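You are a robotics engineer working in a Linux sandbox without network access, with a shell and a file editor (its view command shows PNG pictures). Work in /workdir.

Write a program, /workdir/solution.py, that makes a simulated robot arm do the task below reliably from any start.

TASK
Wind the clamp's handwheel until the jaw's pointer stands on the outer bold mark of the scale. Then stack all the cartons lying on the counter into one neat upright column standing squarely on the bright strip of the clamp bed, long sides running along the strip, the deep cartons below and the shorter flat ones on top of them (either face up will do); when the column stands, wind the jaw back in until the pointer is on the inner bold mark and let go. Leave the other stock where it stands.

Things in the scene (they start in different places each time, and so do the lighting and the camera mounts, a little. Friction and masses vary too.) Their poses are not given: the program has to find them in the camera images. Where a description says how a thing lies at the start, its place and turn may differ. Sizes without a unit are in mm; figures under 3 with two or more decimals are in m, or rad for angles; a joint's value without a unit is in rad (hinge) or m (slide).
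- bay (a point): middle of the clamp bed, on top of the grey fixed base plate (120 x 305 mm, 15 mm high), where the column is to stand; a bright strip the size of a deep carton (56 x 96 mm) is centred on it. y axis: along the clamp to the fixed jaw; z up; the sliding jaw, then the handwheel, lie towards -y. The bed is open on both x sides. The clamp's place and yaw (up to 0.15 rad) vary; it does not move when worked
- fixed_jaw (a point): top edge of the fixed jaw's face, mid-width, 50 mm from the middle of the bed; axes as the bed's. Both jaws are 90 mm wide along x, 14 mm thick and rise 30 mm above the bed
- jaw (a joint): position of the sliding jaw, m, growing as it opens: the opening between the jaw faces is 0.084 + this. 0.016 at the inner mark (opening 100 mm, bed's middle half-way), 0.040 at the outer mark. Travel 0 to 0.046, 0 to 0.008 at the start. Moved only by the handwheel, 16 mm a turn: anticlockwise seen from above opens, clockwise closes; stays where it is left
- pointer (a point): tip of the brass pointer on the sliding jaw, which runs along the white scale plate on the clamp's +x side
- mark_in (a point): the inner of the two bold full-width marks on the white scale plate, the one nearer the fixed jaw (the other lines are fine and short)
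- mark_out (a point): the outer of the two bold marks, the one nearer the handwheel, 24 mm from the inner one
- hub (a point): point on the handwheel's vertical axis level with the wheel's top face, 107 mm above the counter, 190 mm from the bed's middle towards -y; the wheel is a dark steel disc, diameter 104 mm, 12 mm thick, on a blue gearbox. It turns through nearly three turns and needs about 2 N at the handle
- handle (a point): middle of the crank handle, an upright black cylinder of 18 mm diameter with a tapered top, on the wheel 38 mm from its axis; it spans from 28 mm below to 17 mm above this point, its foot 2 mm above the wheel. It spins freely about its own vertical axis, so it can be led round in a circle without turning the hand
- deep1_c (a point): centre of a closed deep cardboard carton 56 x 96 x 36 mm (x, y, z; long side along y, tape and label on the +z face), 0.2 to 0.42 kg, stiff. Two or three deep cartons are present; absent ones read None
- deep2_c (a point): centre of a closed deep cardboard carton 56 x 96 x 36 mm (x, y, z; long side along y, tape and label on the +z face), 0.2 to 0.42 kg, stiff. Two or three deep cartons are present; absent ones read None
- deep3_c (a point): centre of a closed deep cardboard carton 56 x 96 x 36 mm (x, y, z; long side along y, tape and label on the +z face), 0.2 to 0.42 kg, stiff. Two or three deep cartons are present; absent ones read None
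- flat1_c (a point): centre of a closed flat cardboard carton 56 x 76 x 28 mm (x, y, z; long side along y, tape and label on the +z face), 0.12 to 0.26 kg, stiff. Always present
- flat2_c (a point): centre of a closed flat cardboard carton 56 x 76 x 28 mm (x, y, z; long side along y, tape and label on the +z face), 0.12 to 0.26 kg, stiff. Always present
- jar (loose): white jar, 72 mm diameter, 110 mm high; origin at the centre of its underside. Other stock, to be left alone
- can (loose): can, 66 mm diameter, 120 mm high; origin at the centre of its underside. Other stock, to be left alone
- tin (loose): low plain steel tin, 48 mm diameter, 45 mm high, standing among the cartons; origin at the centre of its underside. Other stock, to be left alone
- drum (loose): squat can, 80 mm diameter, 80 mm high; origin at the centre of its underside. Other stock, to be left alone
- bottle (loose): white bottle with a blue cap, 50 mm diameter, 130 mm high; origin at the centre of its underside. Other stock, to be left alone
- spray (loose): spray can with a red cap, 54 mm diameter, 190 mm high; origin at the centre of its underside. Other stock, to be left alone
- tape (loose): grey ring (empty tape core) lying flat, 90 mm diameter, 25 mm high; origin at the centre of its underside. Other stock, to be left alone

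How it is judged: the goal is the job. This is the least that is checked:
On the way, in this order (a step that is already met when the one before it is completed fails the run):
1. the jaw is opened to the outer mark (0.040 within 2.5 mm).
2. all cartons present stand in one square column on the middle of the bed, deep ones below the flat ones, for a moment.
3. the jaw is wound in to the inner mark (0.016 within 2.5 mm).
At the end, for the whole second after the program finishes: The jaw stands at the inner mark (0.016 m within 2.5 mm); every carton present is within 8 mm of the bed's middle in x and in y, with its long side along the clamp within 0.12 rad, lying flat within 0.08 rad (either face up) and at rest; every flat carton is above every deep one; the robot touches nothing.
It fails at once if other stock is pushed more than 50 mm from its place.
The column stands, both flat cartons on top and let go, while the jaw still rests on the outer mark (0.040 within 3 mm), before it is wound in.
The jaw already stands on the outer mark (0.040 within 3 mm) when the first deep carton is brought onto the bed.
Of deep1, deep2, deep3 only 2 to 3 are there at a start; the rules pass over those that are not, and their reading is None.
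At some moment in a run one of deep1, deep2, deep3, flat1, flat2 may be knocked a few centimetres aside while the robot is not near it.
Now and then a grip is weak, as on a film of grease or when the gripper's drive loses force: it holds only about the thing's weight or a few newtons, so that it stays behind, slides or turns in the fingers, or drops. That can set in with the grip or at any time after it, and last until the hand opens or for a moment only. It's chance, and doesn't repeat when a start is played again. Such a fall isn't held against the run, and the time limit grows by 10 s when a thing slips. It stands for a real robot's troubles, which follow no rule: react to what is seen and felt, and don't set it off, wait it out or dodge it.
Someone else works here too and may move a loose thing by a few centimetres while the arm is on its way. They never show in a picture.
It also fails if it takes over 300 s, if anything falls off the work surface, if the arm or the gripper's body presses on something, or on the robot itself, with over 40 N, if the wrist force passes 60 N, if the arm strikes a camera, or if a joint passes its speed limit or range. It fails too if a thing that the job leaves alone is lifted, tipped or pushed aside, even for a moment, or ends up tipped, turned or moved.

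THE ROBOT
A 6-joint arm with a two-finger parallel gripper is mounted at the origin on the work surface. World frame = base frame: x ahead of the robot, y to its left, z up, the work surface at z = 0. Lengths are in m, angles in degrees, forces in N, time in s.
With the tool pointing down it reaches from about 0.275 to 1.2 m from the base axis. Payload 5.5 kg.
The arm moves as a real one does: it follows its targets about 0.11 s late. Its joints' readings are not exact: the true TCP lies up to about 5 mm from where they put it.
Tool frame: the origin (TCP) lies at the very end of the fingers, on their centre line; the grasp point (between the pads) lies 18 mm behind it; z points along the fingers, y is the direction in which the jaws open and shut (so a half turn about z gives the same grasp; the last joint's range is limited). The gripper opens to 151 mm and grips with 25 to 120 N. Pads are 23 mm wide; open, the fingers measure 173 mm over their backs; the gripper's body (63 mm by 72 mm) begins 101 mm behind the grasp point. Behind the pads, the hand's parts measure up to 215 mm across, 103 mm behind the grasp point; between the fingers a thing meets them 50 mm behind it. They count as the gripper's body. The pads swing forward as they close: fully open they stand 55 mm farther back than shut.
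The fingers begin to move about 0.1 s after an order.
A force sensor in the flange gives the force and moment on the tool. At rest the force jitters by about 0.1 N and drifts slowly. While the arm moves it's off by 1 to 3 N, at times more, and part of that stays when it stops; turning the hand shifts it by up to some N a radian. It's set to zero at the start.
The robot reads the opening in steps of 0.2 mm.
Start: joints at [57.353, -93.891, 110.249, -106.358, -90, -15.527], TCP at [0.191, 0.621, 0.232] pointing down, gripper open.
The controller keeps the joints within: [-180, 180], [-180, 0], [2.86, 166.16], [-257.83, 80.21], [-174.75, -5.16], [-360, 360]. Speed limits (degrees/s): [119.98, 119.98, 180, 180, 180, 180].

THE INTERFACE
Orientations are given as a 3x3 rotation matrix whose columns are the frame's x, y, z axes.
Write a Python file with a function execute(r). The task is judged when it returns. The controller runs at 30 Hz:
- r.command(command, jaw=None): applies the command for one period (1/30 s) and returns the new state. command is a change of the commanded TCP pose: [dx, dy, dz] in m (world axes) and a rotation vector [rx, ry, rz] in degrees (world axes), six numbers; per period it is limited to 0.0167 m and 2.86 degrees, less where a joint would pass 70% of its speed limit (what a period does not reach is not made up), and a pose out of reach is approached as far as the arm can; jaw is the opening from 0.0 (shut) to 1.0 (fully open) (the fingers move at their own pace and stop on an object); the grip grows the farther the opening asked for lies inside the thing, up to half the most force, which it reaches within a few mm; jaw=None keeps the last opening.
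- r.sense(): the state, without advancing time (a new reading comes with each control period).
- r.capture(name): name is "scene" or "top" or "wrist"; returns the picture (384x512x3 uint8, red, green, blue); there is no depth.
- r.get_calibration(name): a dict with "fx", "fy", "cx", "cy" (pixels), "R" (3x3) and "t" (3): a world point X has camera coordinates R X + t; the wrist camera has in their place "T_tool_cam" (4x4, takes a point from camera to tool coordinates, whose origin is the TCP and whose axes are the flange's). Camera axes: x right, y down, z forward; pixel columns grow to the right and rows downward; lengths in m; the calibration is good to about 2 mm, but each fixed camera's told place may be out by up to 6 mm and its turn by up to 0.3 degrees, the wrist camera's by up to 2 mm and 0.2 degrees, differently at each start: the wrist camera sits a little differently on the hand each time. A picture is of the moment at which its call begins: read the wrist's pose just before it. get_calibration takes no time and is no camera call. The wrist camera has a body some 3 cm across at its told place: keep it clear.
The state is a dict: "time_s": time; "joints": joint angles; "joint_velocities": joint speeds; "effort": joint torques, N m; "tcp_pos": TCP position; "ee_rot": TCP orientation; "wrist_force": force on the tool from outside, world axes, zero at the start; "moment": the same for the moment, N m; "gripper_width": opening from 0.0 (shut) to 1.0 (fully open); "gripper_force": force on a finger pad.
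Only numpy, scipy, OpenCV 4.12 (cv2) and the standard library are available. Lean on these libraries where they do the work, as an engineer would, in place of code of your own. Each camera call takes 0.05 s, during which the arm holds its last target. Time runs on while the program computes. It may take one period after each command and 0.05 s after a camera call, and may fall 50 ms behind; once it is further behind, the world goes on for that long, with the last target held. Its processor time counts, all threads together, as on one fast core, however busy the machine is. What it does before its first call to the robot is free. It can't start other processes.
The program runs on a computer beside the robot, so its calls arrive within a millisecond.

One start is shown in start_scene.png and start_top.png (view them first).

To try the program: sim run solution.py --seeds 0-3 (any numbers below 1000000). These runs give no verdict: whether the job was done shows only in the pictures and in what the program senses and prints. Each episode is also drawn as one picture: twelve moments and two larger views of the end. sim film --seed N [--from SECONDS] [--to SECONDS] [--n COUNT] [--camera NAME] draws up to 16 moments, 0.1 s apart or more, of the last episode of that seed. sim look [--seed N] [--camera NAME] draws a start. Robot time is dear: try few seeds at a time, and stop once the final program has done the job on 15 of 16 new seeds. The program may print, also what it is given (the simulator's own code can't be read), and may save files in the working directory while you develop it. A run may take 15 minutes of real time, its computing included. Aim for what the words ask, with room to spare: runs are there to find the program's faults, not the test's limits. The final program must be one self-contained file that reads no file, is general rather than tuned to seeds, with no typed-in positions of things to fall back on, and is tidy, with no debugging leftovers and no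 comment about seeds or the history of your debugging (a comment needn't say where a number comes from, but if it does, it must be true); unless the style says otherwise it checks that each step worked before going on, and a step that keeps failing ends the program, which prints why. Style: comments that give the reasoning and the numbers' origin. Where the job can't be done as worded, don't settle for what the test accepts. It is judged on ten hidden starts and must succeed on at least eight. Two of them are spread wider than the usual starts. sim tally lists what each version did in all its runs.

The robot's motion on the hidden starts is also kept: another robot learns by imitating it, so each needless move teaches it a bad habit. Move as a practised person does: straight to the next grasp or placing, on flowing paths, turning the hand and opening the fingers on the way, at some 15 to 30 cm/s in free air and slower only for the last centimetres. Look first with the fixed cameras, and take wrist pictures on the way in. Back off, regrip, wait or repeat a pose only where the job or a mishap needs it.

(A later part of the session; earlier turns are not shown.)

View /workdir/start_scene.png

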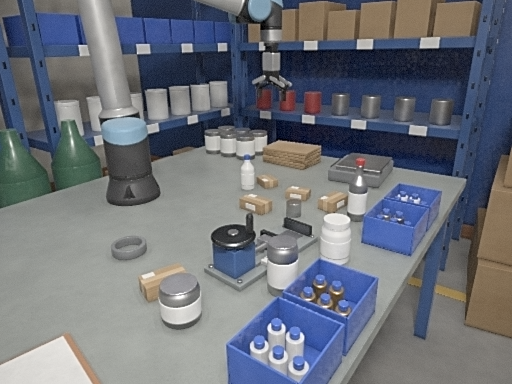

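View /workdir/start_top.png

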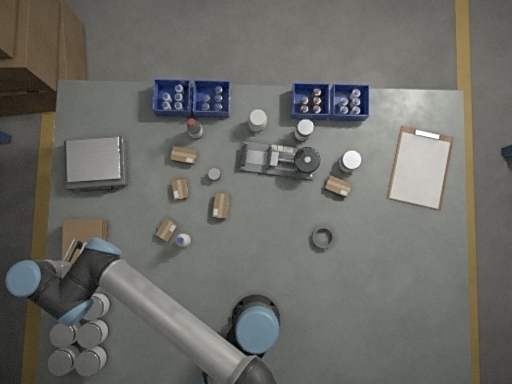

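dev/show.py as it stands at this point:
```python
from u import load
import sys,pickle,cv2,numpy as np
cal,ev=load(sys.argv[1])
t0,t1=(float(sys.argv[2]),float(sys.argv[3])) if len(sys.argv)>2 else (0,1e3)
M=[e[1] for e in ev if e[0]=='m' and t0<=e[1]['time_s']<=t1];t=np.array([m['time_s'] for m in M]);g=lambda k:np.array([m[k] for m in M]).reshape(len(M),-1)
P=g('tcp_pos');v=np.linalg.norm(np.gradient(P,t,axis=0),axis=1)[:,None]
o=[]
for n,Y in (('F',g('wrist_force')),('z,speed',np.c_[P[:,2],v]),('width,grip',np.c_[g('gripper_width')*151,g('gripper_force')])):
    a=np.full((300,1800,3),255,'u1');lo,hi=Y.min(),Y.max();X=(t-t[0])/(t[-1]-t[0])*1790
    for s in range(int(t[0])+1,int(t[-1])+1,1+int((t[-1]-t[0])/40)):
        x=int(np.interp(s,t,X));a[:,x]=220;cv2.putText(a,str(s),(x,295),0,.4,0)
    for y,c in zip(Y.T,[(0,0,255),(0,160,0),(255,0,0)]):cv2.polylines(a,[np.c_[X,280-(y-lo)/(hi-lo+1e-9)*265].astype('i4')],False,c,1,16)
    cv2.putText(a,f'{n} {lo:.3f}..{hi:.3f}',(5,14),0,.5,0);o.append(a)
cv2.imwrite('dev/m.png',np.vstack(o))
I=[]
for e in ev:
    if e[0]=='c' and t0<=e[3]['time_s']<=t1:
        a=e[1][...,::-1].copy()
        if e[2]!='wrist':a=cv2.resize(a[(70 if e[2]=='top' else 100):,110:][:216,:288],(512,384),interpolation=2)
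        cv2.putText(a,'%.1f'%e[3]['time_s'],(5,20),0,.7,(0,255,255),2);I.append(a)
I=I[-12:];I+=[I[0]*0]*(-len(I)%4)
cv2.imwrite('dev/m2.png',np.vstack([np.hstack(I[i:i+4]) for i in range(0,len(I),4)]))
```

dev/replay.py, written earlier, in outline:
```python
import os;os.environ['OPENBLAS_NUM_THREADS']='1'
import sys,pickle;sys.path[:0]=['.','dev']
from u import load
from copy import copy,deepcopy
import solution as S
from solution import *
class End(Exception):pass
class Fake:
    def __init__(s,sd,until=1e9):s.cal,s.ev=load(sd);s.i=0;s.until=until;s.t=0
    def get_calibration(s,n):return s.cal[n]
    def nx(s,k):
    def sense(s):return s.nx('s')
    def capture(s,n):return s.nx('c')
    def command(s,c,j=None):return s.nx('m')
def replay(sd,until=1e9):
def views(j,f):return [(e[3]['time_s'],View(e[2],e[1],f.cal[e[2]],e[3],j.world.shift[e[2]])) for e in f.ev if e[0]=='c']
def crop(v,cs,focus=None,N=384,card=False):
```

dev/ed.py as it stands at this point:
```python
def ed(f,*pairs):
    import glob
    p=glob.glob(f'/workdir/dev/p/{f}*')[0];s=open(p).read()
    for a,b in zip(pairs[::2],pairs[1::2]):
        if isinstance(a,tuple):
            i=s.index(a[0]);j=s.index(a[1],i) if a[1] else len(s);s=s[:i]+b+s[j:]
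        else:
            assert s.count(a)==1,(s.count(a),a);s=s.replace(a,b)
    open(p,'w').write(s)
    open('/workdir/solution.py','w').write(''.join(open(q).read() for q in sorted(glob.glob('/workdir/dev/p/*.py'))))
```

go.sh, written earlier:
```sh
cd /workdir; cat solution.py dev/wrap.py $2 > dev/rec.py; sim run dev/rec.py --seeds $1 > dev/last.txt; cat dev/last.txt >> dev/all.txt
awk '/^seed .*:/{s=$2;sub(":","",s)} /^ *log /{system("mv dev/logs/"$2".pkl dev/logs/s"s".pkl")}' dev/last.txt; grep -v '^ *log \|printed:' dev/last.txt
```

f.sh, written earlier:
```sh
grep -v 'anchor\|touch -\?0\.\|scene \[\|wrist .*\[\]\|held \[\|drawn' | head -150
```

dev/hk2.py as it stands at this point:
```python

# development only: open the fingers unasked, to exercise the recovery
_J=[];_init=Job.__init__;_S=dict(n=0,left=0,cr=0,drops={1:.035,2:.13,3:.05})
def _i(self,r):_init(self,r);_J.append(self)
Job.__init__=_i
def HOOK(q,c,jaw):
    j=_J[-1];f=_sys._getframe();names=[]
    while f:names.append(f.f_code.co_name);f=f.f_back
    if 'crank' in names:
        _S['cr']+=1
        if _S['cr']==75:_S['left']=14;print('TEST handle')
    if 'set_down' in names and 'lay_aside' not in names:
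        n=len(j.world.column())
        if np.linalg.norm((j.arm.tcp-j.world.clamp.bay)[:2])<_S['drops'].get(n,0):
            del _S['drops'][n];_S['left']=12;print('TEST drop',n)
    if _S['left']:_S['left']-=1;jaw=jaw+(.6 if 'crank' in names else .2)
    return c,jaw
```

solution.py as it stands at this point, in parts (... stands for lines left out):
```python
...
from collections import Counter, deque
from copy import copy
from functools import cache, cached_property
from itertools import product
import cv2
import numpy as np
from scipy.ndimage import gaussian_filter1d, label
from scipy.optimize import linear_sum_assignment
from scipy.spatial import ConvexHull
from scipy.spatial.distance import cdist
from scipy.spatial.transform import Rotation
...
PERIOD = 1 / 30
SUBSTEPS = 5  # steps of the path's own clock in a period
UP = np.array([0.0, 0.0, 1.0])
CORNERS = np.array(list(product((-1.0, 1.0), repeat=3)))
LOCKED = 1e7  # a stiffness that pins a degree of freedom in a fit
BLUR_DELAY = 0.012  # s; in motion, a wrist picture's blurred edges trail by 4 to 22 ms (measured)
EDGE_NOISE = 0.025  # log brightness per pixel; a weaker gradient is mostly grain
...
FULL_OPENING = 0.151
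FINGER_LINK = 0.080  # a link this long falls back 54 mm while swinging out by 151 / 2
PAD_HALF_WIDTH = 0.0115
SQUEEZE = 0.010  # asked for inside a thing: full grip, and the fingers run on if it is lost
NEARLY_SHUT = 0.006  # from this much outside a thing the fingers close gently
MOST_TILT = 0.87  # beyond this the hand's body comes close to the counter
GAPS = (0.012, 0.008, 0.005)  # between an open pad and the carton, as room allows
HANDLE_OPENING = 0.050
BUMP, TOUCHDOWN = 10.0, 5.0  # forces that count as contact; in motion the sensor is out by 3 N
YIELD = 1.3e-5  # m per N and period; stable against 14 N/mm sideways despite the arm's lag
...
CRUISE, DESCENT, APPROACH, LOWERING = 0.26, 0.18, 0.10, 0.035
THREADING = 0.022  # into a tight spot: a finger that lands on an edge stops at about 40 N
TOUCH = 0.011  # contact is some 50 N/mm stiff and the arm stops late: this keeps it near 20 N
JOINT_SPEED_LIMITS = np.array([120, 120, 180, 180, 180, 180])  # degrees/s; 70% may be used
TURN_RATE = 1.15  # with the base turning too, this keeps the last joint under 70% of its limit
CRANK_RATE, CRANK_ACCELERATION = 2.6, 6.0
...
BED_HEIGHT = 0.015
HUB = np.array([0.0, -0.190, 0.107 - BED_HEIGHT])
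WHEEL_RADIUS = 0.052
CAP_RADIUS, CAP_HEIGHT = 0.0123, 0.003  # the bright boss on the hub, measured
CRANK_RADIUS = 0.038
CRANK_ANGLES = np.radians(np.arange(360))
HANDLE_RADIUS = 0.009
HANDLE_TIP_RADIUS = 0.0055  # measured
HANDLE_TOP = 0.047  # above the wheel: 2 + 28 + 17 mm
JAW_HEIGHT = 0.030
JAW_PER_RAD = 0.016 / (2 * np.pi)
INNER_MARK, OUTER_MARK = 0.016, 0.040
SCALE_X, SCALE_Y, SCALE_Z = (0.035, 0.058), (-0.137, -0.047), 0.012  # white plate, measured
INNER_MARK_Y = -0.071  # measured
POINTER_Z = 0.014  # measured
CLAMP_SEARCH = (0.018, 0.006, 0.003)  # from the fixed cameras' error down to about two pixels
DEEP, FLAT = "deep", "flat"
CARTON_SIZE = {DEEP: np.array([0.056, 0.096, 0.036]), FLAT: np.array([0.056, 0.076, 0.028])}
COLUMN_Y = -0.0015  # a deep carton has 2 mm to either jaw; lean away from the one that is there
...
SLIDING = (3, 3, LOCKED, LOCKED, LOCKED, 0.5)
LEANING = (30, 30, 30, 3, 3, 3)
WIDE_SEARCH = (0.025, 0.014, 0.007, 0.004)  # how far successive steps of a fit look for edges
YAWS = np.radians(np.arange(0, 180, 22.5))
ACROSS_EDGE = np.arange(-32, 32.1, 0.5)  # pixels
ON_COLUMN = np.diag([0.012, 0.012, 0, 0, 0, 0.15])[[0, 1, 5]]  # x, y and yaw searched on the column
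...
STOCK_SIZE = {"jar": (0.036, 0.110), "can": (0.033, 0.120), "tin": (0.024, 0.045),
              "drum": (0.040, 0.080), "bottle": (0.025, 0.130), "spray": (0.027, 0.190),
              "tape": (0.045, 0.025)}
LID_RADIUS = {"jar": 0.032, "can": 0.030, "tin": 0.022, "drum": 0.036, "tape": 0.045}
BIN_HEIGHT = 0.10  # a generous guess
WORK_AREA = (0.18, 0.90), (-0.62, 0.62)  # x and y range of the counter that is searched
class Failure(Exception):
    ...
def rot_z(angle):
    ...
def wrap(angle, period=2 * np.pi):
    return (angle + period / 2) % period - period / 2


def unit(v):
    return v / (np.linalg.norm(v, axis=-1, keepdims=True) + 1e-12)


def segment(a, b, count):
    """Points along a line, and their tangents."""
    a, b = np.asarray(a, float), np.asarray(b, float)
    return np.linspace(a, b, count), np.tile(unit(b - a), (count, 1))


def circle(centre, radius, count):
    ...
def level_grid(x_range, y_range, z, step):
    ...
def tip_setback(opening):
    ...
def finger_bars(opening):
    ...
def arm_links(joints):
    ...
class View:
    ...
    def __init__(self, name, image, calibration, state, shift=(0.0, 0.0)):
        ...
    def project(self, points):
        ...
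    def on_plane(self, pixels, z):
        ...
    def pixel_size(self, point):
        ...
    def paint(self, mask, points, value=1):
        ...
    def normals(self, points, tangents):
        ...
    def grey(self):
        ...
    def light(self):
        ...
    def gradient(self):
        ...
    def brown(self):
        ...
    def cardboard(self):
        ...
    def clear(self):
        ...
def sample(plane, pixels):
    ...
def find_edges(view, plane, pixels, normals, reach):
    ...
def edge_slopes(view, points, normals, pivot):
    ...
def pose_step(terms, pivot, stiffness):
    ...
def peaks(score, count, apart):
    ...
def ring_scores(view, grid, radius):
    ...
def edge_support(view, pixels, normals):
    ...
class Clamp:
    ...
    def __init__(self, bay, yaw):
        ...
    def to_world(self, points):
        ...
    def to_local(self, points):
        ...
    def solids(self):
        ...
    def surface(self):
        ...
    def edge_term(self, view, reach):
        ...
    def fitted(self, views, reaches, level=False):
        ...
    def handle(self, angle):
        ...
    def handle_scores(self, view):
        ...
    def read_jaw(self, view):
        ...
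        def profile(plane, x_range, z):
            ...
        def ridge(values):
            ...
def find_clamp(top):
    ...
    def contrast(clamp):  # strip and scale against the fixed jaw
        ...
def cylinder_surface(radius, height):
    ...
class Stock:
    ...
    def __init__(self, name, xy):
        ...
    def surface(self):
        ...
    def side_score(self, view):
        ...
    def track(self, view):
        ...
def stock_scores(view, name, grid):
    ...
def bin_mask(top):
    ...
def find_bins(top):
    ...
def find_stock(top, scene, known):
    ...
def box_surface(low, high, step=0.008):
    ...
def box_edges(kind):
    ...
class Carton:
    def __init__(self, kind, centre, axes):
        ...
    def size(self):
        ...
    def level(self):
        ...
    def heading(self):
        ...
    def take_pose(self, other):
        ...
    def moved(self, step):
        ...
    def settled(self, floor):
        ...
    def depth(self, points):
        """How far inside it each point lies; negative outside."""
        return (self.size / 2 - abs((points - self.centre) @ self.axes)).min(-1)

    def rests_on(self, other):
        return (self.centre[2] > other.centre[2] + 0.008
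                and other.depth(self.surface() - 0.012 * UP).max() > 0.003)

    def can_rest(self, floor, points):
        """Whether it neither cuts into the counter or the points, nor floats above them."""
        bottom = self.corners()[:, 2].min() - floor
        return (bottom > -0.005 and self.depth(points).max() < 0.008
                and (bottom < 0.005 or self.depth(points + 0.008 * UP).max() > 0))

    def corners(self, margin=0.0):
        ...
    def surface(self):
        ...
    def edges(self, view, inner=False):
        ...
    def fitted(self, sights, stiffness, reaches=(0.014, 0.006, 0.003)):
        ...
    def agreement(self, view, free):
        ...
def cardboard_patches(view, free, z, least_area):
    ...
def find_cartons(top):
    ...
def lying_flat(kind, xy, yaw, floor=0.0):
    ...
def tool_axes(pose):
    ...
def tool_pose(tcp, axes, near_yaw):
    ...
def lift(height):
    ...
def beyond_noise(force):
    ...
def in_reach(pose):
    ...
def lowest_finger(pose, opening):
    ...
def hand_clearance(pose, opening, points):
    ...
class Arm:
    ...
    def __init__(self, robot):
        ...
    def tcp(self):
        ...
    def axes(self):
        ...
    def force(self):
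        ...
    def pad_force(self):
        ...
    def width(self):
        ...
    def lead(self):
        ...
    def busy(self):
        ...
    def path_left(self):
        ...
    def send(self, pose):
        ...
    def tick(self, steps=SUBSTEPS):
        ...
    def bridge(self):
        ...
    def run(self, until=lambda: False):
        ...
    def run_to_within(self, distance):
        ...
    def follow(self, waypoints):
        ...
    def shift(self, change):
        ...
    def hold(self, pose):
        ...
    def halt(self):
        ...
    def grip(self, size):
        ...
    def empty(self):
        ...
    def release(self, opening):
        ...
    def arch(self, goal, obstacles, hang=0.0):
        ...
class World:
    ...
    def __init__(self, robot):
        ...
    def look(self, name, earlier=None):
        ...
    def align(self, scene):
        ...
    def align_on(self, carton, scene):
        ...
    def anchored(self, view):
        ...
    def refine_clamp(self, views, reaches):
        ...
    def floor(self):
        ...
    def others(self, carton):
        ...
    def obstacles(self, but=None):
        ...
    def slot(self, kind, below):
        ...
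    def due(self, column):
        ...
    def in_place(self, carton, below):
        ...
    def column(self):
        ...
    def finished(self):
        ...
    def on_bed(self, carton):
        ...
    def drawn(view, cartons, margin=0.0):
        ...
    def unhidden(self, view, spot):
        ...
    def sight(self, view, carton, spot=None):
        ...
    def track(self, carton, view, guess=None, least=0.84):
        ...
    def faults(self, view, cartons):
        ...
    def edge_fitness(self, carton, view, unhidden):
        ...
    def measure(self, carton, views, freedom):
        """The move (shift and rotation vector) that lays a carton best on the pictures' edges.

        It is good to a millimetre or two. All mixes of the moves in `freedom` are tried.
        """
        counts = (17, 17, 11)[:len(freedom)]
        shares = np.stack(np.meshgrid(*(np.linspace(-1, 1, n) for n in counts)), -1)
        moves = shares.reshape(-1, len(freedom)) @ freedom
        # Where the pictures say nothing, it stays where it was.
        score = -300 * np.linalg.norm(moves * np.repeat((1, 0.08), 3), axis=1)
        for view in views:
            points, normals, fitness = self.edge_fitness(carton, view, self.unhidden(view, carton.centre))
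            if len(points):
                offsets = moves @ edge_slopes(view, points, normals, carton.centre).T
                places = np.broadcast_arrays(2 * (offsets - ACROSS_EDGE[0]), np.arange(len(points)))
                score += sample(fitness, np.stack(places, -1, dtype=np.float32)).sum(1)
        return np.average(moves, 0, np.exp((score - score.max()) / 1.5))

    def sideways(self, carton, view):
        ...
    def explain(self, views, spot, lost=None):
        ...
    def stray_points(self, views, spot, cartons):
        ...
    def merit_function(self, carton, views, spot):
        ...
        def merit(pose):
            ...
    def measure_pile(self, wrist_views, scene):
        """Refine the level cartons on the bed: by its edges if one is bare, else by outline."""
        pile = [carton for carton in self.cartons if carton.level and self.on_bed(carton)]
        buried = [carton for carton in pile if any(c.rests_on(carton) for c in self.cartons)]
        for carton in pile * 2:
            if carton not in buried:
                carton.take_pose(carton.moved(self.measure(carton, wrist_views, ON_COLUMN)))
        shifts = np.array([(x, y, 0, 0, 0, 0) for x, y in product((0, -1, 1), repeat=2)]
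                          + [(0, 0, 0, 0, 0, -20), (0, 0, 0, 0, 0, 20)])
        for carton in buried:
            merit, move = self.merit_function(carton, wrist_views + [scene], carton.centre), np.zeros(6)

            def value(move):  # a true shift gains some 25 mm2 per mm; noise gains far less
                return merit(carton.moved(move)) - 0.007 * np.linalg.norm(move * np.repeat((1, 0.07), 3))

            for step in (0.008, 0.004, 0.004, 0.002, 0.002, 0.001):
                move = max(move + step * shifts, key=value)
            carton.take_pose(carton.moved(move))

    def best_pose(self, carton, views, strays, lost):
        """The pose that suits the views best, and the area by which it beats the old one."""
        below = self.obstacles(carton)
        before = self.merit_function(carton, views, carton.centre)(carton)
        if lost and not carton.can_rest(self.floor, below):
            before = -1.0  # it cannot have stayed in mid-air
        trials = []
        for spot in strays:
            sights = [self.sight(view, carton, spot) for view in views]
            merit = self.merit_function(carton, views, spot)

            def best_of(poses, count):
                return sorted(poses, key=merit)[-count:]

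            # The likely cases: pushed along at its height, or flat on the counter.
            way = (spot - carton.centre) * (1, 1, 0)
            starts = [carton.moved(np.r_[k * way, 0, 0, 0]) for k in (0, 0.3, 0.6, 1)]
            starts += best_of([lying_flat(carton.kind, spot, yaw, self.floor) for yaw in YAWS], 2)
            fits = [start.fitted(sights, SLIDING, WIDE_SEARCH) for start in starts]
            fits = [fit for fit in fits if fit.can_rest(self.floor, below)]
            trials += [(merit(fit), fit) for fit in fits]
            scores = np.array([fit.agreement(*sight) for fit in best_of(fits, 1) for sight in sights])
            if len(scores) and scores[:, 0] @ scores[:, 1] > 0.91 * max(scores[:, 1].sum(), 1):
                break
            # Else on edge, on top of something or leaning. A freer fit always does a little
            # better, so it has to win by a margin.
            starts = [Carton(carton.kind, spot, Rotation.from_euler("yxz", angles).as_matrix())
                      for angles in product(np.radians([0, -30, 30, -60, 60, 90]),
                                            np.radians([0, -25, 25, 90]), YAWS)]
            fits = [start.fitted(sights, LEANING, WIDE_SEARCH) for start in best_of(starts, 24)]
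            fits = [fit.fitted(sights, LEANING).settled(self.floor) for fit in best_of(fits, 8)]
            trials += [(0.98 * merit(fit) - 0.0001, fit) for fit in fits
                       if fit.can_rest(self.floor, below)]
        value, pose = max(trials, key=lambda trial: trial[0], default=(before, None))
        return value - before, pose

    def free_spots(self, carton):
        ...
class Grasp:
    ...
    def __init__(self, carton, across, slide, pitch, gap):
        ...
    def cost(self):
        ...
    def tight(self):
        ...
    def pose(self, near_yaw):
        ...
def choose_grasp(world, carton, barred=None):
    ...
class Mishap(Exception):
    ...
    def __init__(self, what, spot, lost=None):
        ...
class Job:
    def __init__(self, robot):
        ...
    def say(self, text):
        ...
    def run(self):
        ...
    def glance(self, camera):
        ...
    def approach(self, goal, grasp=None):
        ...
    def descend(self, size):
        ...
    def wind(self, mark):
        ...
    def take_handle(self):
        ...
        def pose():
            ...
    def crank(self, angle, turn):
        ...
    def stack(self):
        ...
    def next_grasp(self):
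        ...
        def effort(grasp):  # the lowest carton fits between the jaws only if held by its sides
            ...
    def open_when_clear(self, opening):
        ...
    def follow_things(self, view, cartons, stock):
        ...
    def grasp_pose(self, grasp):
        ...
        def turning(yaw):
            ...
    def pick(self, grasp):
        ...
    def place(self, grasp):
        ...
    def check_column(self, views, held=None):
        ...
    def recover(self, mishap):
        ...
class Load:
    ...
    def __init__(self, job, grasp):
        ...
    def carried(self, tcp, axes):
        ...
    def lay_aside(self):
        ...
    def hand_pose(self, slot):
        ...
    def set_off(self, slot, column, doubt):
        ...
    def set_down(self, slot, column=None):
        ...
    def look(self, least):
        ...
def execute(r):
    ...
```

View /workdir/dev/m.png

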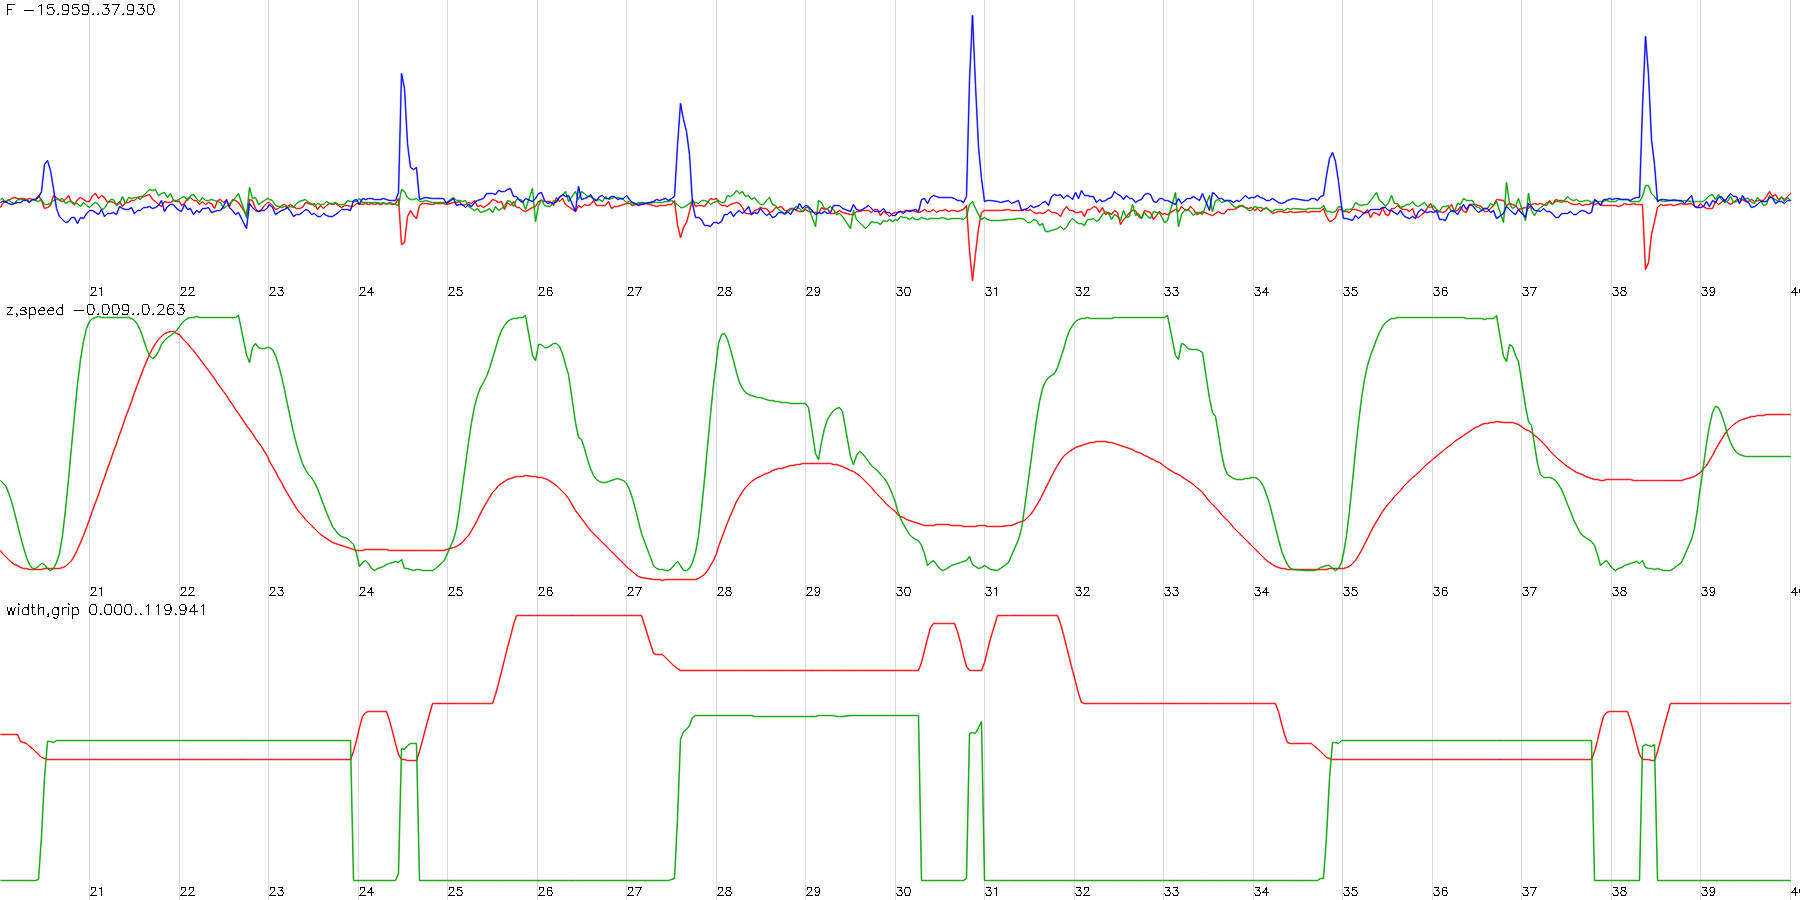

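```bash
cd /workdir; sed -i "s/        n=len(j.world.column())/        n=_S['n']/; s/    if 'crank' in names:/    if 'pick' in names:_S['n']=len(j.world.column())\n    if 'crank' in names:/" dev/hk2.py; sh dev/go.sh 15,17 dev/hk2.py | sh dev/f.sh
```

```text
seed 15: ran (67.78 s, 1.7 s of it while the program computed)
  peaks (forces smoothed over 0.04 s; joint_speed as a share of its limit): {'wrist_N': 36.0, 'joint_speed': 0.48}; upsets: ['flat1 knocked at 37.6 s']
    TEST handle
      10.9 s  pointer at 40.2 mm, mark at 40
      17.6 s  deep carton set on the column
    TEST drop 1
      23.1 s  the carton slid 9 mm and turned 1.21 rad in the grip
      23.1 s  the carton has turned too far in the fingers; putting the carton down
      23.4 s  the carton slipped out of the fingers; looking again
           flat [-136.2 -279.2   -1. ] [-0. -0.  1.] 0.688
           flat [-182.9  361.1   -1. ] [ 0. -0.  1.] -0.938
           deep [13.6  1.4 54.2] [-0.  0.  1.] 0.022
           deep [ 1.1  4.7 18. ] [0. 0. 1.] 0.02
      32.0 s  deep carton set on the column
    TEST drop 2
      38.0 s  the carton slid 10 mm and turned 1.23 rad in the grip
      38.0 s  the carton has turned too far in the fingers; putting the carton down
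      38.3 s  the carton slipped out of the fingers; looking again
           flat [-163.1 -165.9   -1. ] [ 0. -0.  1.] 1.224
           flat [-182.9  361.1   -1. ] [ 0. -0.  1.] -0.938
           deep [-0.9 -3.1 54. ] [0. 0. 1.] 0.019
           deep [-1.8  4.3 18. ] [0. 0. 1.] 0.02
      48.1 s  flat carton set on the column
    TEST drop 3
      54.8 s  the carton slid 16 mm and turned 0.68 rad in the grip
      54.8 s  the carton has turned too far in the fingers; putting the carton down
      55.1 s  the carton slipped out of the fingers; looking again
           flat [ 0.  -1.5 86. ] [0. 0. 1.] 0.0
           flat [  4.2   1.8 120.5] [ 0. -0.  1.] -0.005
           deep [-1.7 -4.3 54. ] [0. 0. 1.] 0.059
           deep [ 2.1  4.9 18. ] [0. 0. 1.] 0.02
      64.9 s  pointer at 16.0 mm, mark at 16
           wrist [  4.2   1.8 120.5] [1.4 1.2 1.5 0.  1.4]
      66.3 s  the column stands and the jaw is on the inner mark
seed 17: ran (89.6 s, 4.95 s of it while the program computed)
  peaks (forces smoothed over 0.04 s; joint_speed as a share of its limit): {'wrist_N': 17.16, 'joint_speed': 0.38}; upsets: ['flat1 knocked at 44.2 s']
    TEST handle
       8.5 s  the handle slipped out
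      15.5 s  pointer at 39.5 mm, mark at 40
      17.6 s  the carton or its neighbours have moved; aiming anew
      23.6 s  deep carton laid on the counter
      29.7 s  deep carton set on the column
      35.1 s  the carton slipped out of the fingers; looking again
    TEST drop 1
      41.0 s  the carton slid 33 mm and turned 0.41 rad in the grip
      41.0 s  the carton has turned too far in the fingers; putting the carton down
      41.3 s  the carton slipped out of the fingers; looking again
           flat [133.   71.4  -1. ] [ 0. -0.  1.] -1.46
           flat [ -30.8 -515.5   -1. ] [-0.  0.  1.] 0.088
           deep [-12.6 441.    3. ] [0. 0. 1.] 0.814
           deep [-0.8 -0.4 18. ] [0. 0. 1.] 0.062
           deep [ 3.7 11.8 87.9] [ 0.   -0.4   0.92] -0.014
      48.9 s  the fingers have no hold on the carton; looking again
           flat [133.   71.4  -1. ] [ 0. -0.  1.] -1.46
           flat [ -30.8 -515.5   -1. ] [-0.  0.  1.] 0.088
           deep [-12.6 441.    3. ] [0. 0. 1.] 0.814
           deep [-0.5 -1.5 18. ] [0. 0. 1.] 0.045
           deep [ 3.7 11.8 87.9] [ 0.   -0.4   0.92] -0.014
      56.6 s  the fingers have no hold on the carton; looking again
           flat [133.   71.4  -1. ] [ 0. -0.  1.] -1.46
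           flat [ -30.8 -515.5   -1. ] [-0.  0.  1.] 0.088
           deep [-12.6 441.    3. ] [0. 0. 1.] 0.814
           deep [-0.4 -1.5 18. ] [0. 0. 1.] 0.053
           deep [ 3.7 11.8 87.9] [ 0.   -0.4   0.92] -0.014
      64.8 s  the fingers have no hold on the carton; looking again
           flat [133.   71.4  -1. ] [ 0. -0.  1.] -1.46
           flat [ -30.8 -515.5   -1. ] [-0.  0.  1.] 0.088
           deep [-12.6 441.    3. ] [0. 0. 1.] 0.814
           deep [-0.3 -1.4 18. ] [0. 0. 1.] 0.048
           deep [ 3.7 11.8 87.9] [ 0.   -0.4   0.92] -0.014
      72.6 s  the fingers have no hold on the carton; looking again
           flat [133.   71.4  -1. ] [ 0. -0.  1.] -1.46
           flat [ -30.8 -515.5   -1. ] [-0.  0.  1.] 0.088
           deep [-12.6 441.    3. ] [0. 0. 1.] 0.814
           deep [-0.3 -1.4 18. ] [0. 0. 1.] 0.046
           deep [ 3.7 11.8 87.9] [ 0.   -0.4   0.92] -0.014
      80.4 s  the fingers have no hold on the carton; looking again
           flat [133.   71.4  -1. ] [ 0. -0.  1.] -1.46
           flat [ -30.8 -515.5   -1. ] [-0.  0.  1.] 0.088
           deep [-12.6 441.    3. ] [0. 0. 1.] 0.814
           deep [-0.3 -1.4 18. ] [0. 0. 1.] 0.048
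           deep [ 3.7 11.8 87.9] [ 0.   -0.4   0.92] -0.014
    Stopped: again and again, the fingers have no hold on the carton
2 run
```

```bash
cd /workdir; python3 dev/show.py 17 39 46; tail -4 dev/last.txt
```

View /workdir/dev/m2.png

```text
    Stopped: again and again, the fingers have no hold on the carton
seed 15 drawn, picture: /workdir/pics/film_34_15.png
seed 17 drawn, picture: /workdir/pics/film_34_17.png
2 run
```

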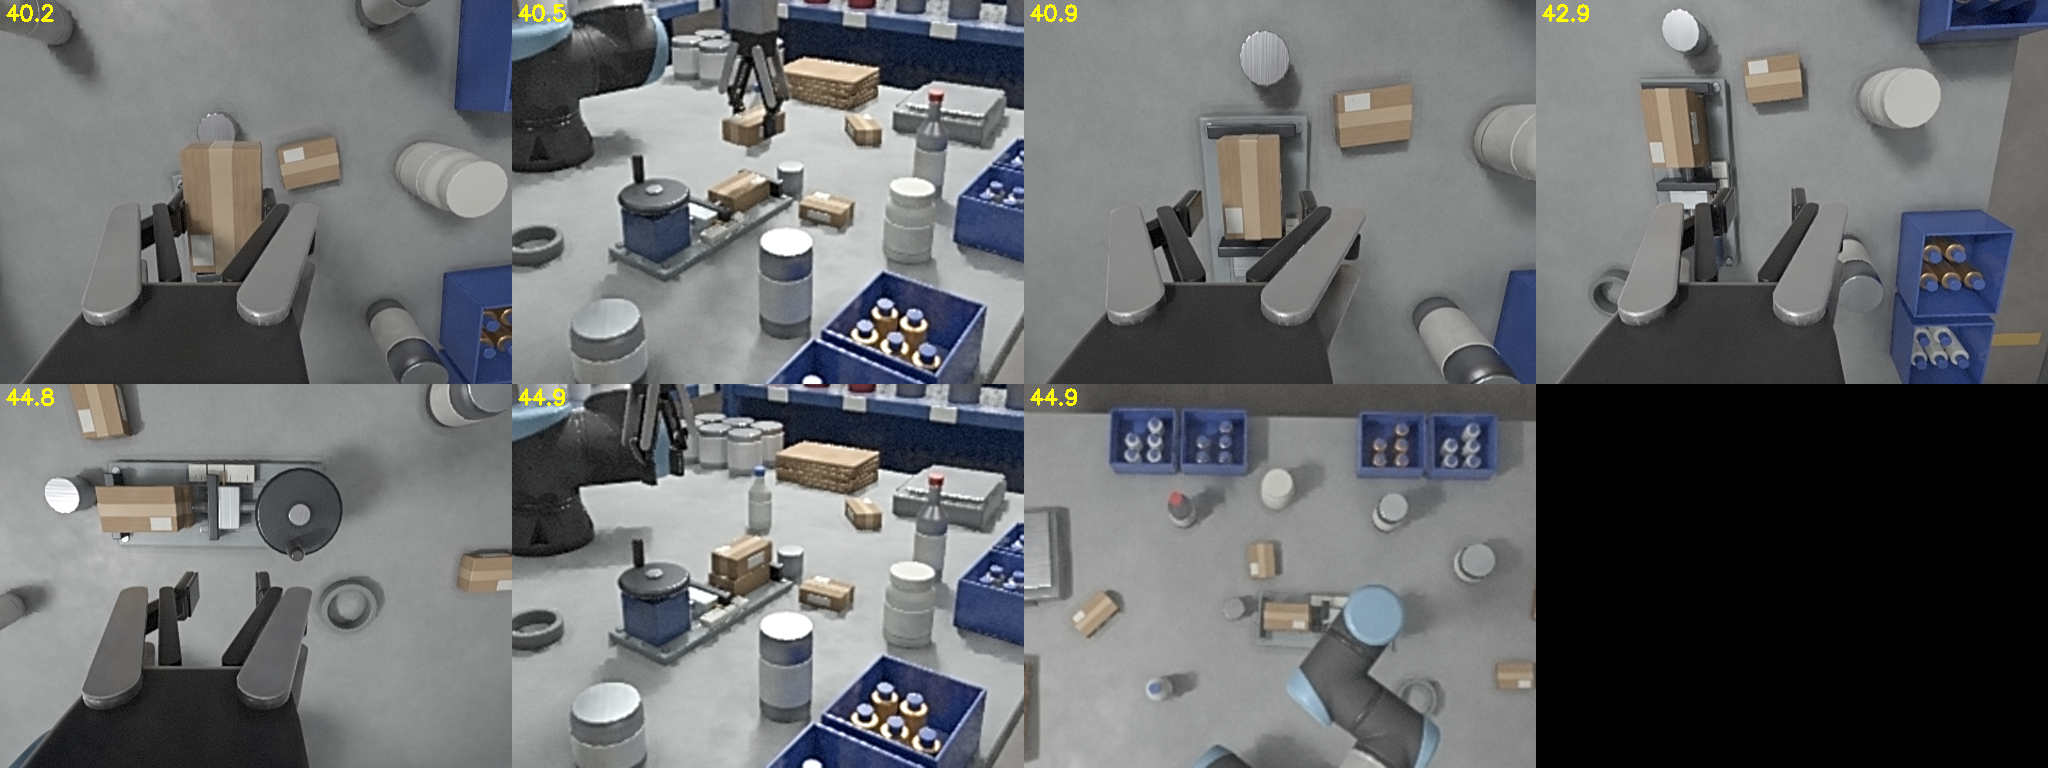

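```bash
cd /workdir; cat > dev/t11.py <<'E'
import sys;sys.path.insert(0,'dev')
from replay import *
bp=World.best_pose;cr=Carton.can_rest
def B(s,c,v,st,l):
    global W;W=s
    print('strays',[s.clamp.to_local(x)*1e3 for x in st]);r=bp(s,c,v,st,l);print('best',r[0],r[1] and (s.clamp.to_local(r[1].centre)*1e3,r[1].axes[2]));return r
def C(s,f,p):r=cr(s,f,p);print('  rest',W.clamp.to_local(s.centre)*1e3,s.axes[2],r);return r
World.best_pose=B;Carton.can_rest=C
cg=S.choose_grasp
def G(*a,**k):
    g=cg(*a,**k)
    if g:print('grasp',g.carton.centre,g.across,g.slide,g.gap,round(g.room,4),round(g.cost,1))
    return g
S.choose_grasp=G
j,f=replay(int(sys.argv[1]),float(sys.argv[2]))
E
python3 dev/t11.py 17 54
```

```text
   8.5 s  the handle slipped out
  15.5 s  pointer at 39.5 mm, mark at 40
grasp [0.4868 0.4628 0.0182] 0 0 0.012 1.0 0.0
grasp [0.4617 0.2506 0.0182] 0 0.02 0.012 0.0077 3.9
grasp [0.6158 0.3063 0.0182] 0 0 0.008 0.0085 2.8
grasp [0.4618 0.2464 0.0182] 1 0 0.012 0.0275 4.0
  17.6 s  the carton or its neighbours have moved; aiming anew
       held [-0.6 -0.   0.1] 0.02 0.94 0.49
       touch 0.2
  23.6 s  deep carton laid on the counter
grasp [0.4868 0.4628 0.0182] 0 0 0.012 1.0 0.0
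grasp [ 0.6512 -0.0503  0.0182] 0 0 0.012 0.054 0.0
grasp [0.6158 0.3063 0.0182] 0 0 0.008 0.0085 2.8
       held [-0.8 -0.3  0. ] 0.01 0.96 0.78
       touch 0.1
  29.7 s  deep carton set on the column
       wrist [ 0.  -1.5 18. ] []
grasp [0.4868 0.4628 0.0182] 0 0 0.012 1.0 0.0
grasp [0.6158 0.3063 0.0182] 0 0 0.008 0.0085 2.8
       scene [ 0.  -1.5 18. ] []
  35.1 s  the carton slipped out of the fingers; looking again
grasp [0.4868 0.4628 0.0182] 0 0 0.012 1.0 0.0
grasp [0.6125 0.3085 0.0182] 0 0 0.008 0.0115 1.6
       scene [ 0.  -1.5 18. ] []
       held [ 1.1 -0.1 -0. ] 0.01 0.94 0.48
       scene [ 0.  -1.5 18. ] []
       held [ 3.5 -0.  32.6] 0.41 0.27 0.4
  41.0 s  the carton slid 33 mm and turned 0.41 rad in the grip
  41.0 s  the carton has turned too far in the fingers; putting the carton down
  41.3 s  the carton slipped out of the fingers; looking again
       anchor [-1.6  0.6  0. ] 0.4
       anchor [ 0.7 -1.5  0. ] 0.89
strays [array([-2.7311, 45.1908, 60.3953]), array([-29.1087,  28.0227,  54.1111])]
  rest [ 3.6992 11.784  87.9356] [ 0.0019 -0.3997  0.9167] False
  rest [ 3.4589  5.2646 87.9356] [ 0.0019 -0.3997  0.9167] False
  rest [ 3.5921  5.2875 87.9356] [ 0.0019 -0.3997  0.9167] False
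  rest [-4.1917 80.4972 87.9356] [ 0.0019 -0.3997  0.9167] False
  rest [-3.2872 81.0138 87.9356] [ 0.0019 -0.3997  0.9167] False
  rest [ 3.354  37.9762  3.    ] [-0.  0.  1.] False
  rest [-5.3399 38.2819  3.    ] [0. 0. 1.] False
  rest [ 1.2848 39.644  24.915 ] [ 0.  1. -0.] False
  rest [ 1.617  24.8467 48.1669] [0. 1. 0.] False
  rest [ 1.617  24.8467 48.1669] [0. 1. 0.] False
  rest [ 0.9478 39.1316 24.0171] [-0.  1.  0.] False
  rest [ 0.9478 39.1316 24.0171] [-0.  1.  0.] False
  rest [-5.5862 32.7573 26.5363] [-0.1797  0.976   0.123 ] False
  rest [ 2.6639 18.4344 35.5365] [0.002  0.8791 0.4767] False
  rest [ 2.6639 18.4344 35.5365] [-0.002   0.8791 -0.4767] False
  rest [ 3.4589  5.2646 87.9356] [ 0.0019 -0.3997  0.9167] False
  rest [ 3.296   5.2542 87.9356] [ 0.0019 -0.3997  0.9167] False
  rest [ 3.4872  5.2498 87.9356] [ 0.0019 -0.3997  0.9167] False
  rest [ 3.5031  5.3008 87.9356] [ 0.0019 -0.3997  0.9167] False
  rest [-16.6012  30.2036   3.    ] [-0.  0.  1.] False
  rest [-25.3445  10.2219   3.    ] [-0. -0.  1.] False
  rest [-6.5997 40.3137 26.4049] [0.196  0.9797 0.043 ] False
  rest [-6.5997 40.3137 26.4049] [0.196  0.9797 0.043 ] False
  rest [ 2.9544 30.245  33.9033] [0.0304 0.9697 0.2422] False
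  rest [ 2.9544 30.245  33.9033] [0.0304 0.9697 0.2422] False
  rest [-9.9592 28.0555 24.0464] [-0.  1. -0.] False
  rest [-9.9592 28.0555 24.0464] [-0.  1. -0.] False
  rest [-10.1438  28.0373  24.0323] [-0.  1. -0.] False
  rest [-10.1438  28.0373  24.0323] [0. 1. 0.] False
best 0.0 None
strays [array([ 32.9889, -98.9504,  87.    ])]
  rest [ 3.4589  5.2646 87.9356] [ 0.0019 -0.3997  0.9167] False
  rest [ 3.5376  5.1449 87.9356] [ 0.0019 -0.3997  0.9167] False
  rest [  8.7349 -58.9858  87.9356] [ 0.0019 -0.3997  0.9167] False
  rest [  83.47   -105.8699   87.9356] [ 0.0019 -0.3997  0.9167] False
  rest [  56.3586 -141.0003    3.    ] [-0.  0.  1.] False
  rest [  80.0526 -118.2115    3.    ] [0. 0. 1.] False
  rest [ 30.4749 -75.2776 138.5346] [-0.0425  0.9848  0.1684] False
  rest [ 30.4749 -75.2776 138.5346] [-0.0425  0.9848  0.1684] False
  rest [  1.6295 -80.4972  50.7997] [-0.0234  0.8384 -0.5445] False
  rest [  1.6295 -80.4972  50.7997] [0.0234 0.8384 0.5445] False
  rest [ 49.7796 -72.0757  57.2594] [ 0.0712  0.9949 -0.0711] False
  rest [ 49.7796 -72.0757  57.2594] [ 0.0712  0.9949 -0.0711] False
  rest [  48.9589 -114.4636   79.3475] [-0.1456  0.983  -0.1117] True
  rest [  48.9589 -114.4636   79.3475] [-0.1456  0.983  -0.1117] True
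best -0.0006809873050609937 (array([  48.9589, -114.4636,   79.3475]), array([-0.1456,  0.983 , -0.1117]))
       flat [133.   71.4  -1. ] [ 0. -0.  1.] -1.46
       flat [ -30.8 -515.5   -1. ] [-0.  0.  1.] 0.088
       deep [-12.6 441.    3. ] [0. 0. 1.] 0.814
       deep [-0.8 -0.4 18. ] [0. 0. 1.] 0.062
       deep [ 3.7 11.8 87.9] [ 0.   -0.4   0.92] -0.014
grasp [0.4826 0.0333 0.1032] 0 0 0.012 0.043 0.0
  48.9 s  the fingers have no hold on the carton; looking again
       anchor [-1.1  1.1  0. ] 0.82
       anchor [ 0.7 -1.5  0. ] 0.9
strays [array([-3.7389, 46.5812, 61.4444]), array([-28.961 ,  24.9151,  57.6667])]
  rest [ 3.6992 11.784  87.9356] [ 0.0019 -0.3997  0.9167] False
  rest [ 3.0495  3.899  87.9356] [ 0.0019 -0.3997  0.9167] False
  rest [ 3.0224  3.8895 87.9356] [ 0.0019 -0.3997  0.9167] False
  rest [ 5.7145 80.1959 87.9356] [ 0.0019 -0.3997  0.9167] False
  rest [ 4.7073 79.9387 87.9356] [ 0.0019 -0.3997  0.9167] False
  rest [ 1.584  35.9417  3.    ] [ 0. -0.  1.] False
  rest [-2.5834 35.6695  3.    ] [-0. -0.  1.] False
  rest [ 1.275  39.0553 23.691 ] [-0.  1.  0.] False
  rest [ 1.275  39.0553 23.691 ] [-0.  1.  0.] False
  rest [ 2.1876 21.3115 32.2404] [ 0.003   0.9275 -0.3737] False
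  rest [ 2.1876 21.3115 32.2404] [ 0.003   0.9275 -0.3737] False
  rest [ 1.8713 21.8194 31.8048] [-0.0195  0.9305  0.3658] False
  rest [ 1.8713 21.8194 31.8048] [ 0.0195  0.9305 -0.3658] False
  rest [ 1.906  21.3069 32.2454] [ 0.0195  0.9258 -0.3775] False
  rest [ 1.906  21.3069 32.2454] [-0.0195  0.9258  0.3775] False
  rest [ 3.0495  3.899  87.9356] [ 0.0019 -0.3997  0.9167] False
  rest [ 3.0707  3.9007 87.9356] [ 0.0019 -0.3997  0.9167] False
  rest [ 3.0514  3.8722 87.9356] [ 0.0019 -0.3997  0.9167] False
  rest [ 3.0608  3.9276 87.9356] [ 0.0019 -0.3997  0.9167] False
  rest [-24.4967   9.3258   3.    ] [-0. -0.  1.] False
  rest [-24.6474   9.3913   3.    ] [-0. -0.  1.] False
  rest [ 1.3527 39.3004 24.2719] [ 0.  1. -0.] False
  rest [ 1.3527 39.3004 24.2719] [-0.  1.  0.] False
  rest [ 1.1485 29.1948 28.3672] [0.0592 0.9709 0.2322] False
  rest [ 1.1485 29.1948 28.3672] [-0.0592  0.9709 -0.2322] False
  rest [ 1.3994 39.4013 24.4976] [-0.  1.  0.] False
  rest [ 1.3994 39.4013 24.4976] [-0.  1.  0.] False
  rest [ 1.1007 29.1405 28.3757] [0.0585 0.9707 0.2331] False
  rest [ 1.1007 29.1405 28.3757] [-0.0585  0.9707 -0.2331] False
best 0.0 None
strays [array([ 36.4136, -98.7877,  65.2857]), array([15.1186, 52.3718, 49.6667])]
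  rest [ 3.0495  3.899  87.9356] [ 0.0019 -0.3997  0.9167] False
  rest [ 3.0257  3.9188 87.9356] [ 0.0019 -0.3997  0.9167] False
  rest [  4.4955 -54.4489  87.9356] [ 0.0019 -0.3997  0.9167] False
  rest [ 59.9755 -76.9292  87.9356] [ 0.0019 -0.3997  0.9167] False
  rest [  68.2883 -110.9386    3.    ] [-0. -0.  1.] False
  rest [  66.8024 -132.6849    3.    ] [-0. -0.  1.] False
  rest [ 27.309  -67.3324  24.7762] [-0.1135  0.9794 -0.167 ] False
  rest [ 27.309  -67.3324  24.7762] [0.1135 0.9794 0.167 ] False
  rest [ 28.7034 -52.304   30.4914] [-0.3889  0.9094  0.1475] False
  rest [ 28.7034 -52.304   30.4914] [ 0.3889  0.9094 -0.1475] False
  rest [  36.8503 -126.0799   52.941 ] [ 0.0455  0.9366 -0.3474] False
  rest [  36.8503 -126.0799   52.941 ] [-0.0455  0.9366  0.3474] False
  rest [  37.6053 -128.8492   53.5572] [ 0.0265  0.9855 -0.1674] False
  rest [  37.6053 -128.8492   53.5572] [ 0.0265  0.9855 -0.1674] False
  rest [ 3.0849  3.7333 87.9356] [ 0.0019 -0.3997  0.9167] False
  rest [ 3.0814  3.7409 87.9356] [ 0.0019 -0.3997  0.9167] False
  rest [ 2.3488 45.0917 87.9356] [ 0.0019 -0.3997  0.9167] False
  rest [-3.0449 77.3622 87.9356] [ 0.0019 -0.3997  0.9167] False
  rest [13.4518 51.0899  3.    ] [0. 0. 1.] False
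  rest [13.4811 50.3941  3.    ] [0. 0. 1.] False
  rest [ 6.4833 28.1025 46.6172] [0.039  0.9916 0.1231] False
  rest [ 6.4833 28.1025 46.6172] [-0.039   0.9916 -0.1231] False
  rest [ 0.8399 37.4749 23.0931] [-0.  1.  0.] False
  rest [ 0.8399 37.4749 23.0931] [ 0.  1. -0.] False
  rest [-2.4834 12.3731 38.3012] [-0.2164  0.7693  0.6011] False
  rest [-2.4834 12.3731 38.3012] [ 0.2164  0.7693 -0.6011] False
  rest [ 2.5538 16.5157 37.1979] [-0.0032  0.871   0.4913] False
  rest [ 2.5538 16.5157 37.1979] [ 0.0032  0.871  -0.4913] False
best 0.0 None
       flat [133.   71.4  -1. ] [ 0. -0.  1.] -1.46
       flat [ -30.8 -515.5   -1. ] [-0.  0.  1.] 0.088
       deep [-12.6 441.    3. ] [0. 0. 1.] 0.814
       deep [-0.5 -1.5 18. ] [0. 0. 1.] 0.045
       deep [ 3.7 11.8 87.9] [ 0.   -0.4   0.92] -0.014
grasp [0.4826 0.0333 0.1032] 0 0 0.012 0.0431 0.0
until
```

```bash
cd /workdir/dev; python3 - <<'E'
from ed import ed
ed('40','''    def can_rest(self''','''    def fallen(self, floor, points):
        """A copy lying flat on the highest of the points under it, or on the counter."""
        flat = lying_flat(self.kind, self.centre, self.heading)
        under = (abs((points - flat.centre) @ flat.axes) < self.size / 2 - 0.005)[:, :2].all(1)
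        return lying_flat(self.kind, self.centre, self.heading, points[under, 2].max(initial=floor))

    def can_rest(self''')
ed('60','''        trials = []
        for spot in strays:
''','''        trials = []
        for spot in strays + [carton.fallen(self.floor, below).centre] * lost:
''','''            # The likely cases: pushed along at its height, or flat on the counter.
''','''            # The likely cases: pushed along at its height, fallen flat, or flat on the counter.
''','''            starts += best_of([lying_flat(carton.kind, spot, yaw, self.floor) for yaw in YAWS], 2)
''','''            flat = [lying_flat(carton.kind, spot, yaw, self.floor) for yaw in YAWS]
            fallen = [start.fallen(self.floor, below) for start in starts + flat]
            starts += best_of(fallen, 2) + best_of(flat, 2)
''','''            fits = [fit.fitted(sights, LEANING).settled(self.floor) for fit in best_of(fits, 8)]
''','''            fits = [fit for fit in fits if fit.depth(below).max() < 0.012]
            fits = [fit.fitted(sights, LEANING).settled(self.floor) for fit in best_of(fits, 8)]
''','''            merit, move = self.merit_function(carton, wrist_views + [scene], carton.centre), np.zeros(6)

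            def value(move):  # a true shift gains some 25 mm2 per mm; noise gains far less
                return merit(carton.moved(move)) - 0.007 * np.linalg.norm(move * np.repeat((1, 0.07), 3))

''','''            merit = self.merit_function(carton, wrist_views + [scene], carton.centre)

            def value(move):  # a true shift gains some 25 mm2 per mm; noise gains far less
                pose = carton.moved(move)
                return merit(pose) - 0.007 * move_size(move) - max(pose.depth(clamp).max(), 0.001)

            move = np.zeros(6)
''','''        for carton in buried:
''','''        clamp = self.clamp.surface()  # which no carton can cut into
        for carton in buried:
''','-300 * np.linalg.norm(moves * np.repeat((1, 0.08), 3), axis=1)','-300 * move_size(moves)')
ed('20','''def segment(a''','''def move_size(move):
    """One length for a shift and a rotation vector, at about a carton's size."""
    return np.linalg.norm(move * np.repeat((1, 0.075), 3), axis=-1)


def segment(a''')
E
cd ..; python3 dev/t11.py 17 47 | tail -32
```

```text
  rest [ 3.3921  5.2265 87.9785] [ 0.0019 -0.3982  0.9173] False
  rest [ 3.3045  5.2495 87.9785] [ 0.0019 -0.3982  0.9173] False
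  rest [ 3.6328  5.2524 87.9785] [ 0.0019 -0.3982  0.9173] False
  rest [ 3.4504  5.227  87.9785] [ 0.0019 -0.3982  0.9173] False
  rest [ 1.2006  8.4551 54.    ] [-0.  0.  1.] True
  rest [ 1.2386  8.519  54.    ] [-0. -0.  1.] True
  rest [-16.8095  30.2893   3.    ] [-0.  0.  1.] False
  rest [-25.4147  10.2036   3.    ] [-0. -0.  1.] False
  rest [ 3.3921  5.2265 87.9785] [ 0.0019 -0.3982  0.9173] False
  rest [ 3.3921  5.2265 87.9785] [ 0.0019 -0.3982  0.9173] False
  rest [ 3.3921  5.2265 87.9785] [ 0.0019 -0.3982  0.9173] False
  rest [ 3.3921  5.2265 87.9785] [ 0.0019 -0.3982  0.9173] False
  rest [ 1.2386  8.519  54.    ] [-0. -0.  1.] True
  rest [ 1.2152  8.5133 54.    ] [-0. -0.  1.] True
  rest [-7.8656 10.4208  3.    ] [-0.  0.  1.] False
  rest [-2.4948  8.7644  3.    ] [-0. -0.  1.] False
  rest [ 1.8447  8.8225 56.3641] [-0.8522  0.0486  0.5209] False
  rest [ 1.8859  6.8061 59.4238] [-0.0455 -0.1375  0.9895] True
  rest [ 1.8574  6.8348 59.2919] [-0.0397 -0.131   0.9906] True
  rest [ 2.5283  6.7882 59.5623] [ 0.0402 -0.1379  0.9896] True
  rest [ 2.5427  6.8035 59.6481] [ 0.0377 -0.1401  0.9894] True
  rest [ 2.5067  6.8191 59.5612] [ 0.0359 -0.1398  0.9895] True
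  rest [ 0.6884  8.8899 55.2416] [-0.1001  0.0464  0.9939] True
  rest [ 1.6813  8.4036 55.3117] [0.     0.0001 1.    ] True
best 1.0013155216354748 (array([ 1.2006,  8.4551, 54.    ]), array([-0.,  0.,  1.]))
       flat [133.   71.4  -1. ] [ 0. -0.  1.] -1.46
       flat [ -30.8 -515.5   -1. ] [-0.  0.  1.] 0.088
       deep [-12.6 441.    3. ] [0. 0. 1.] 0.814
       deep [-2.1  0.4 18. ] [0. 0. 1.] 0.0
       deep [ 1.2  7.8 54. ] [-0.  0.  1.] 0.011
grasp [0.48   0.0294 0.0692] 0 0 0.012 0.0163 0.0
until
```

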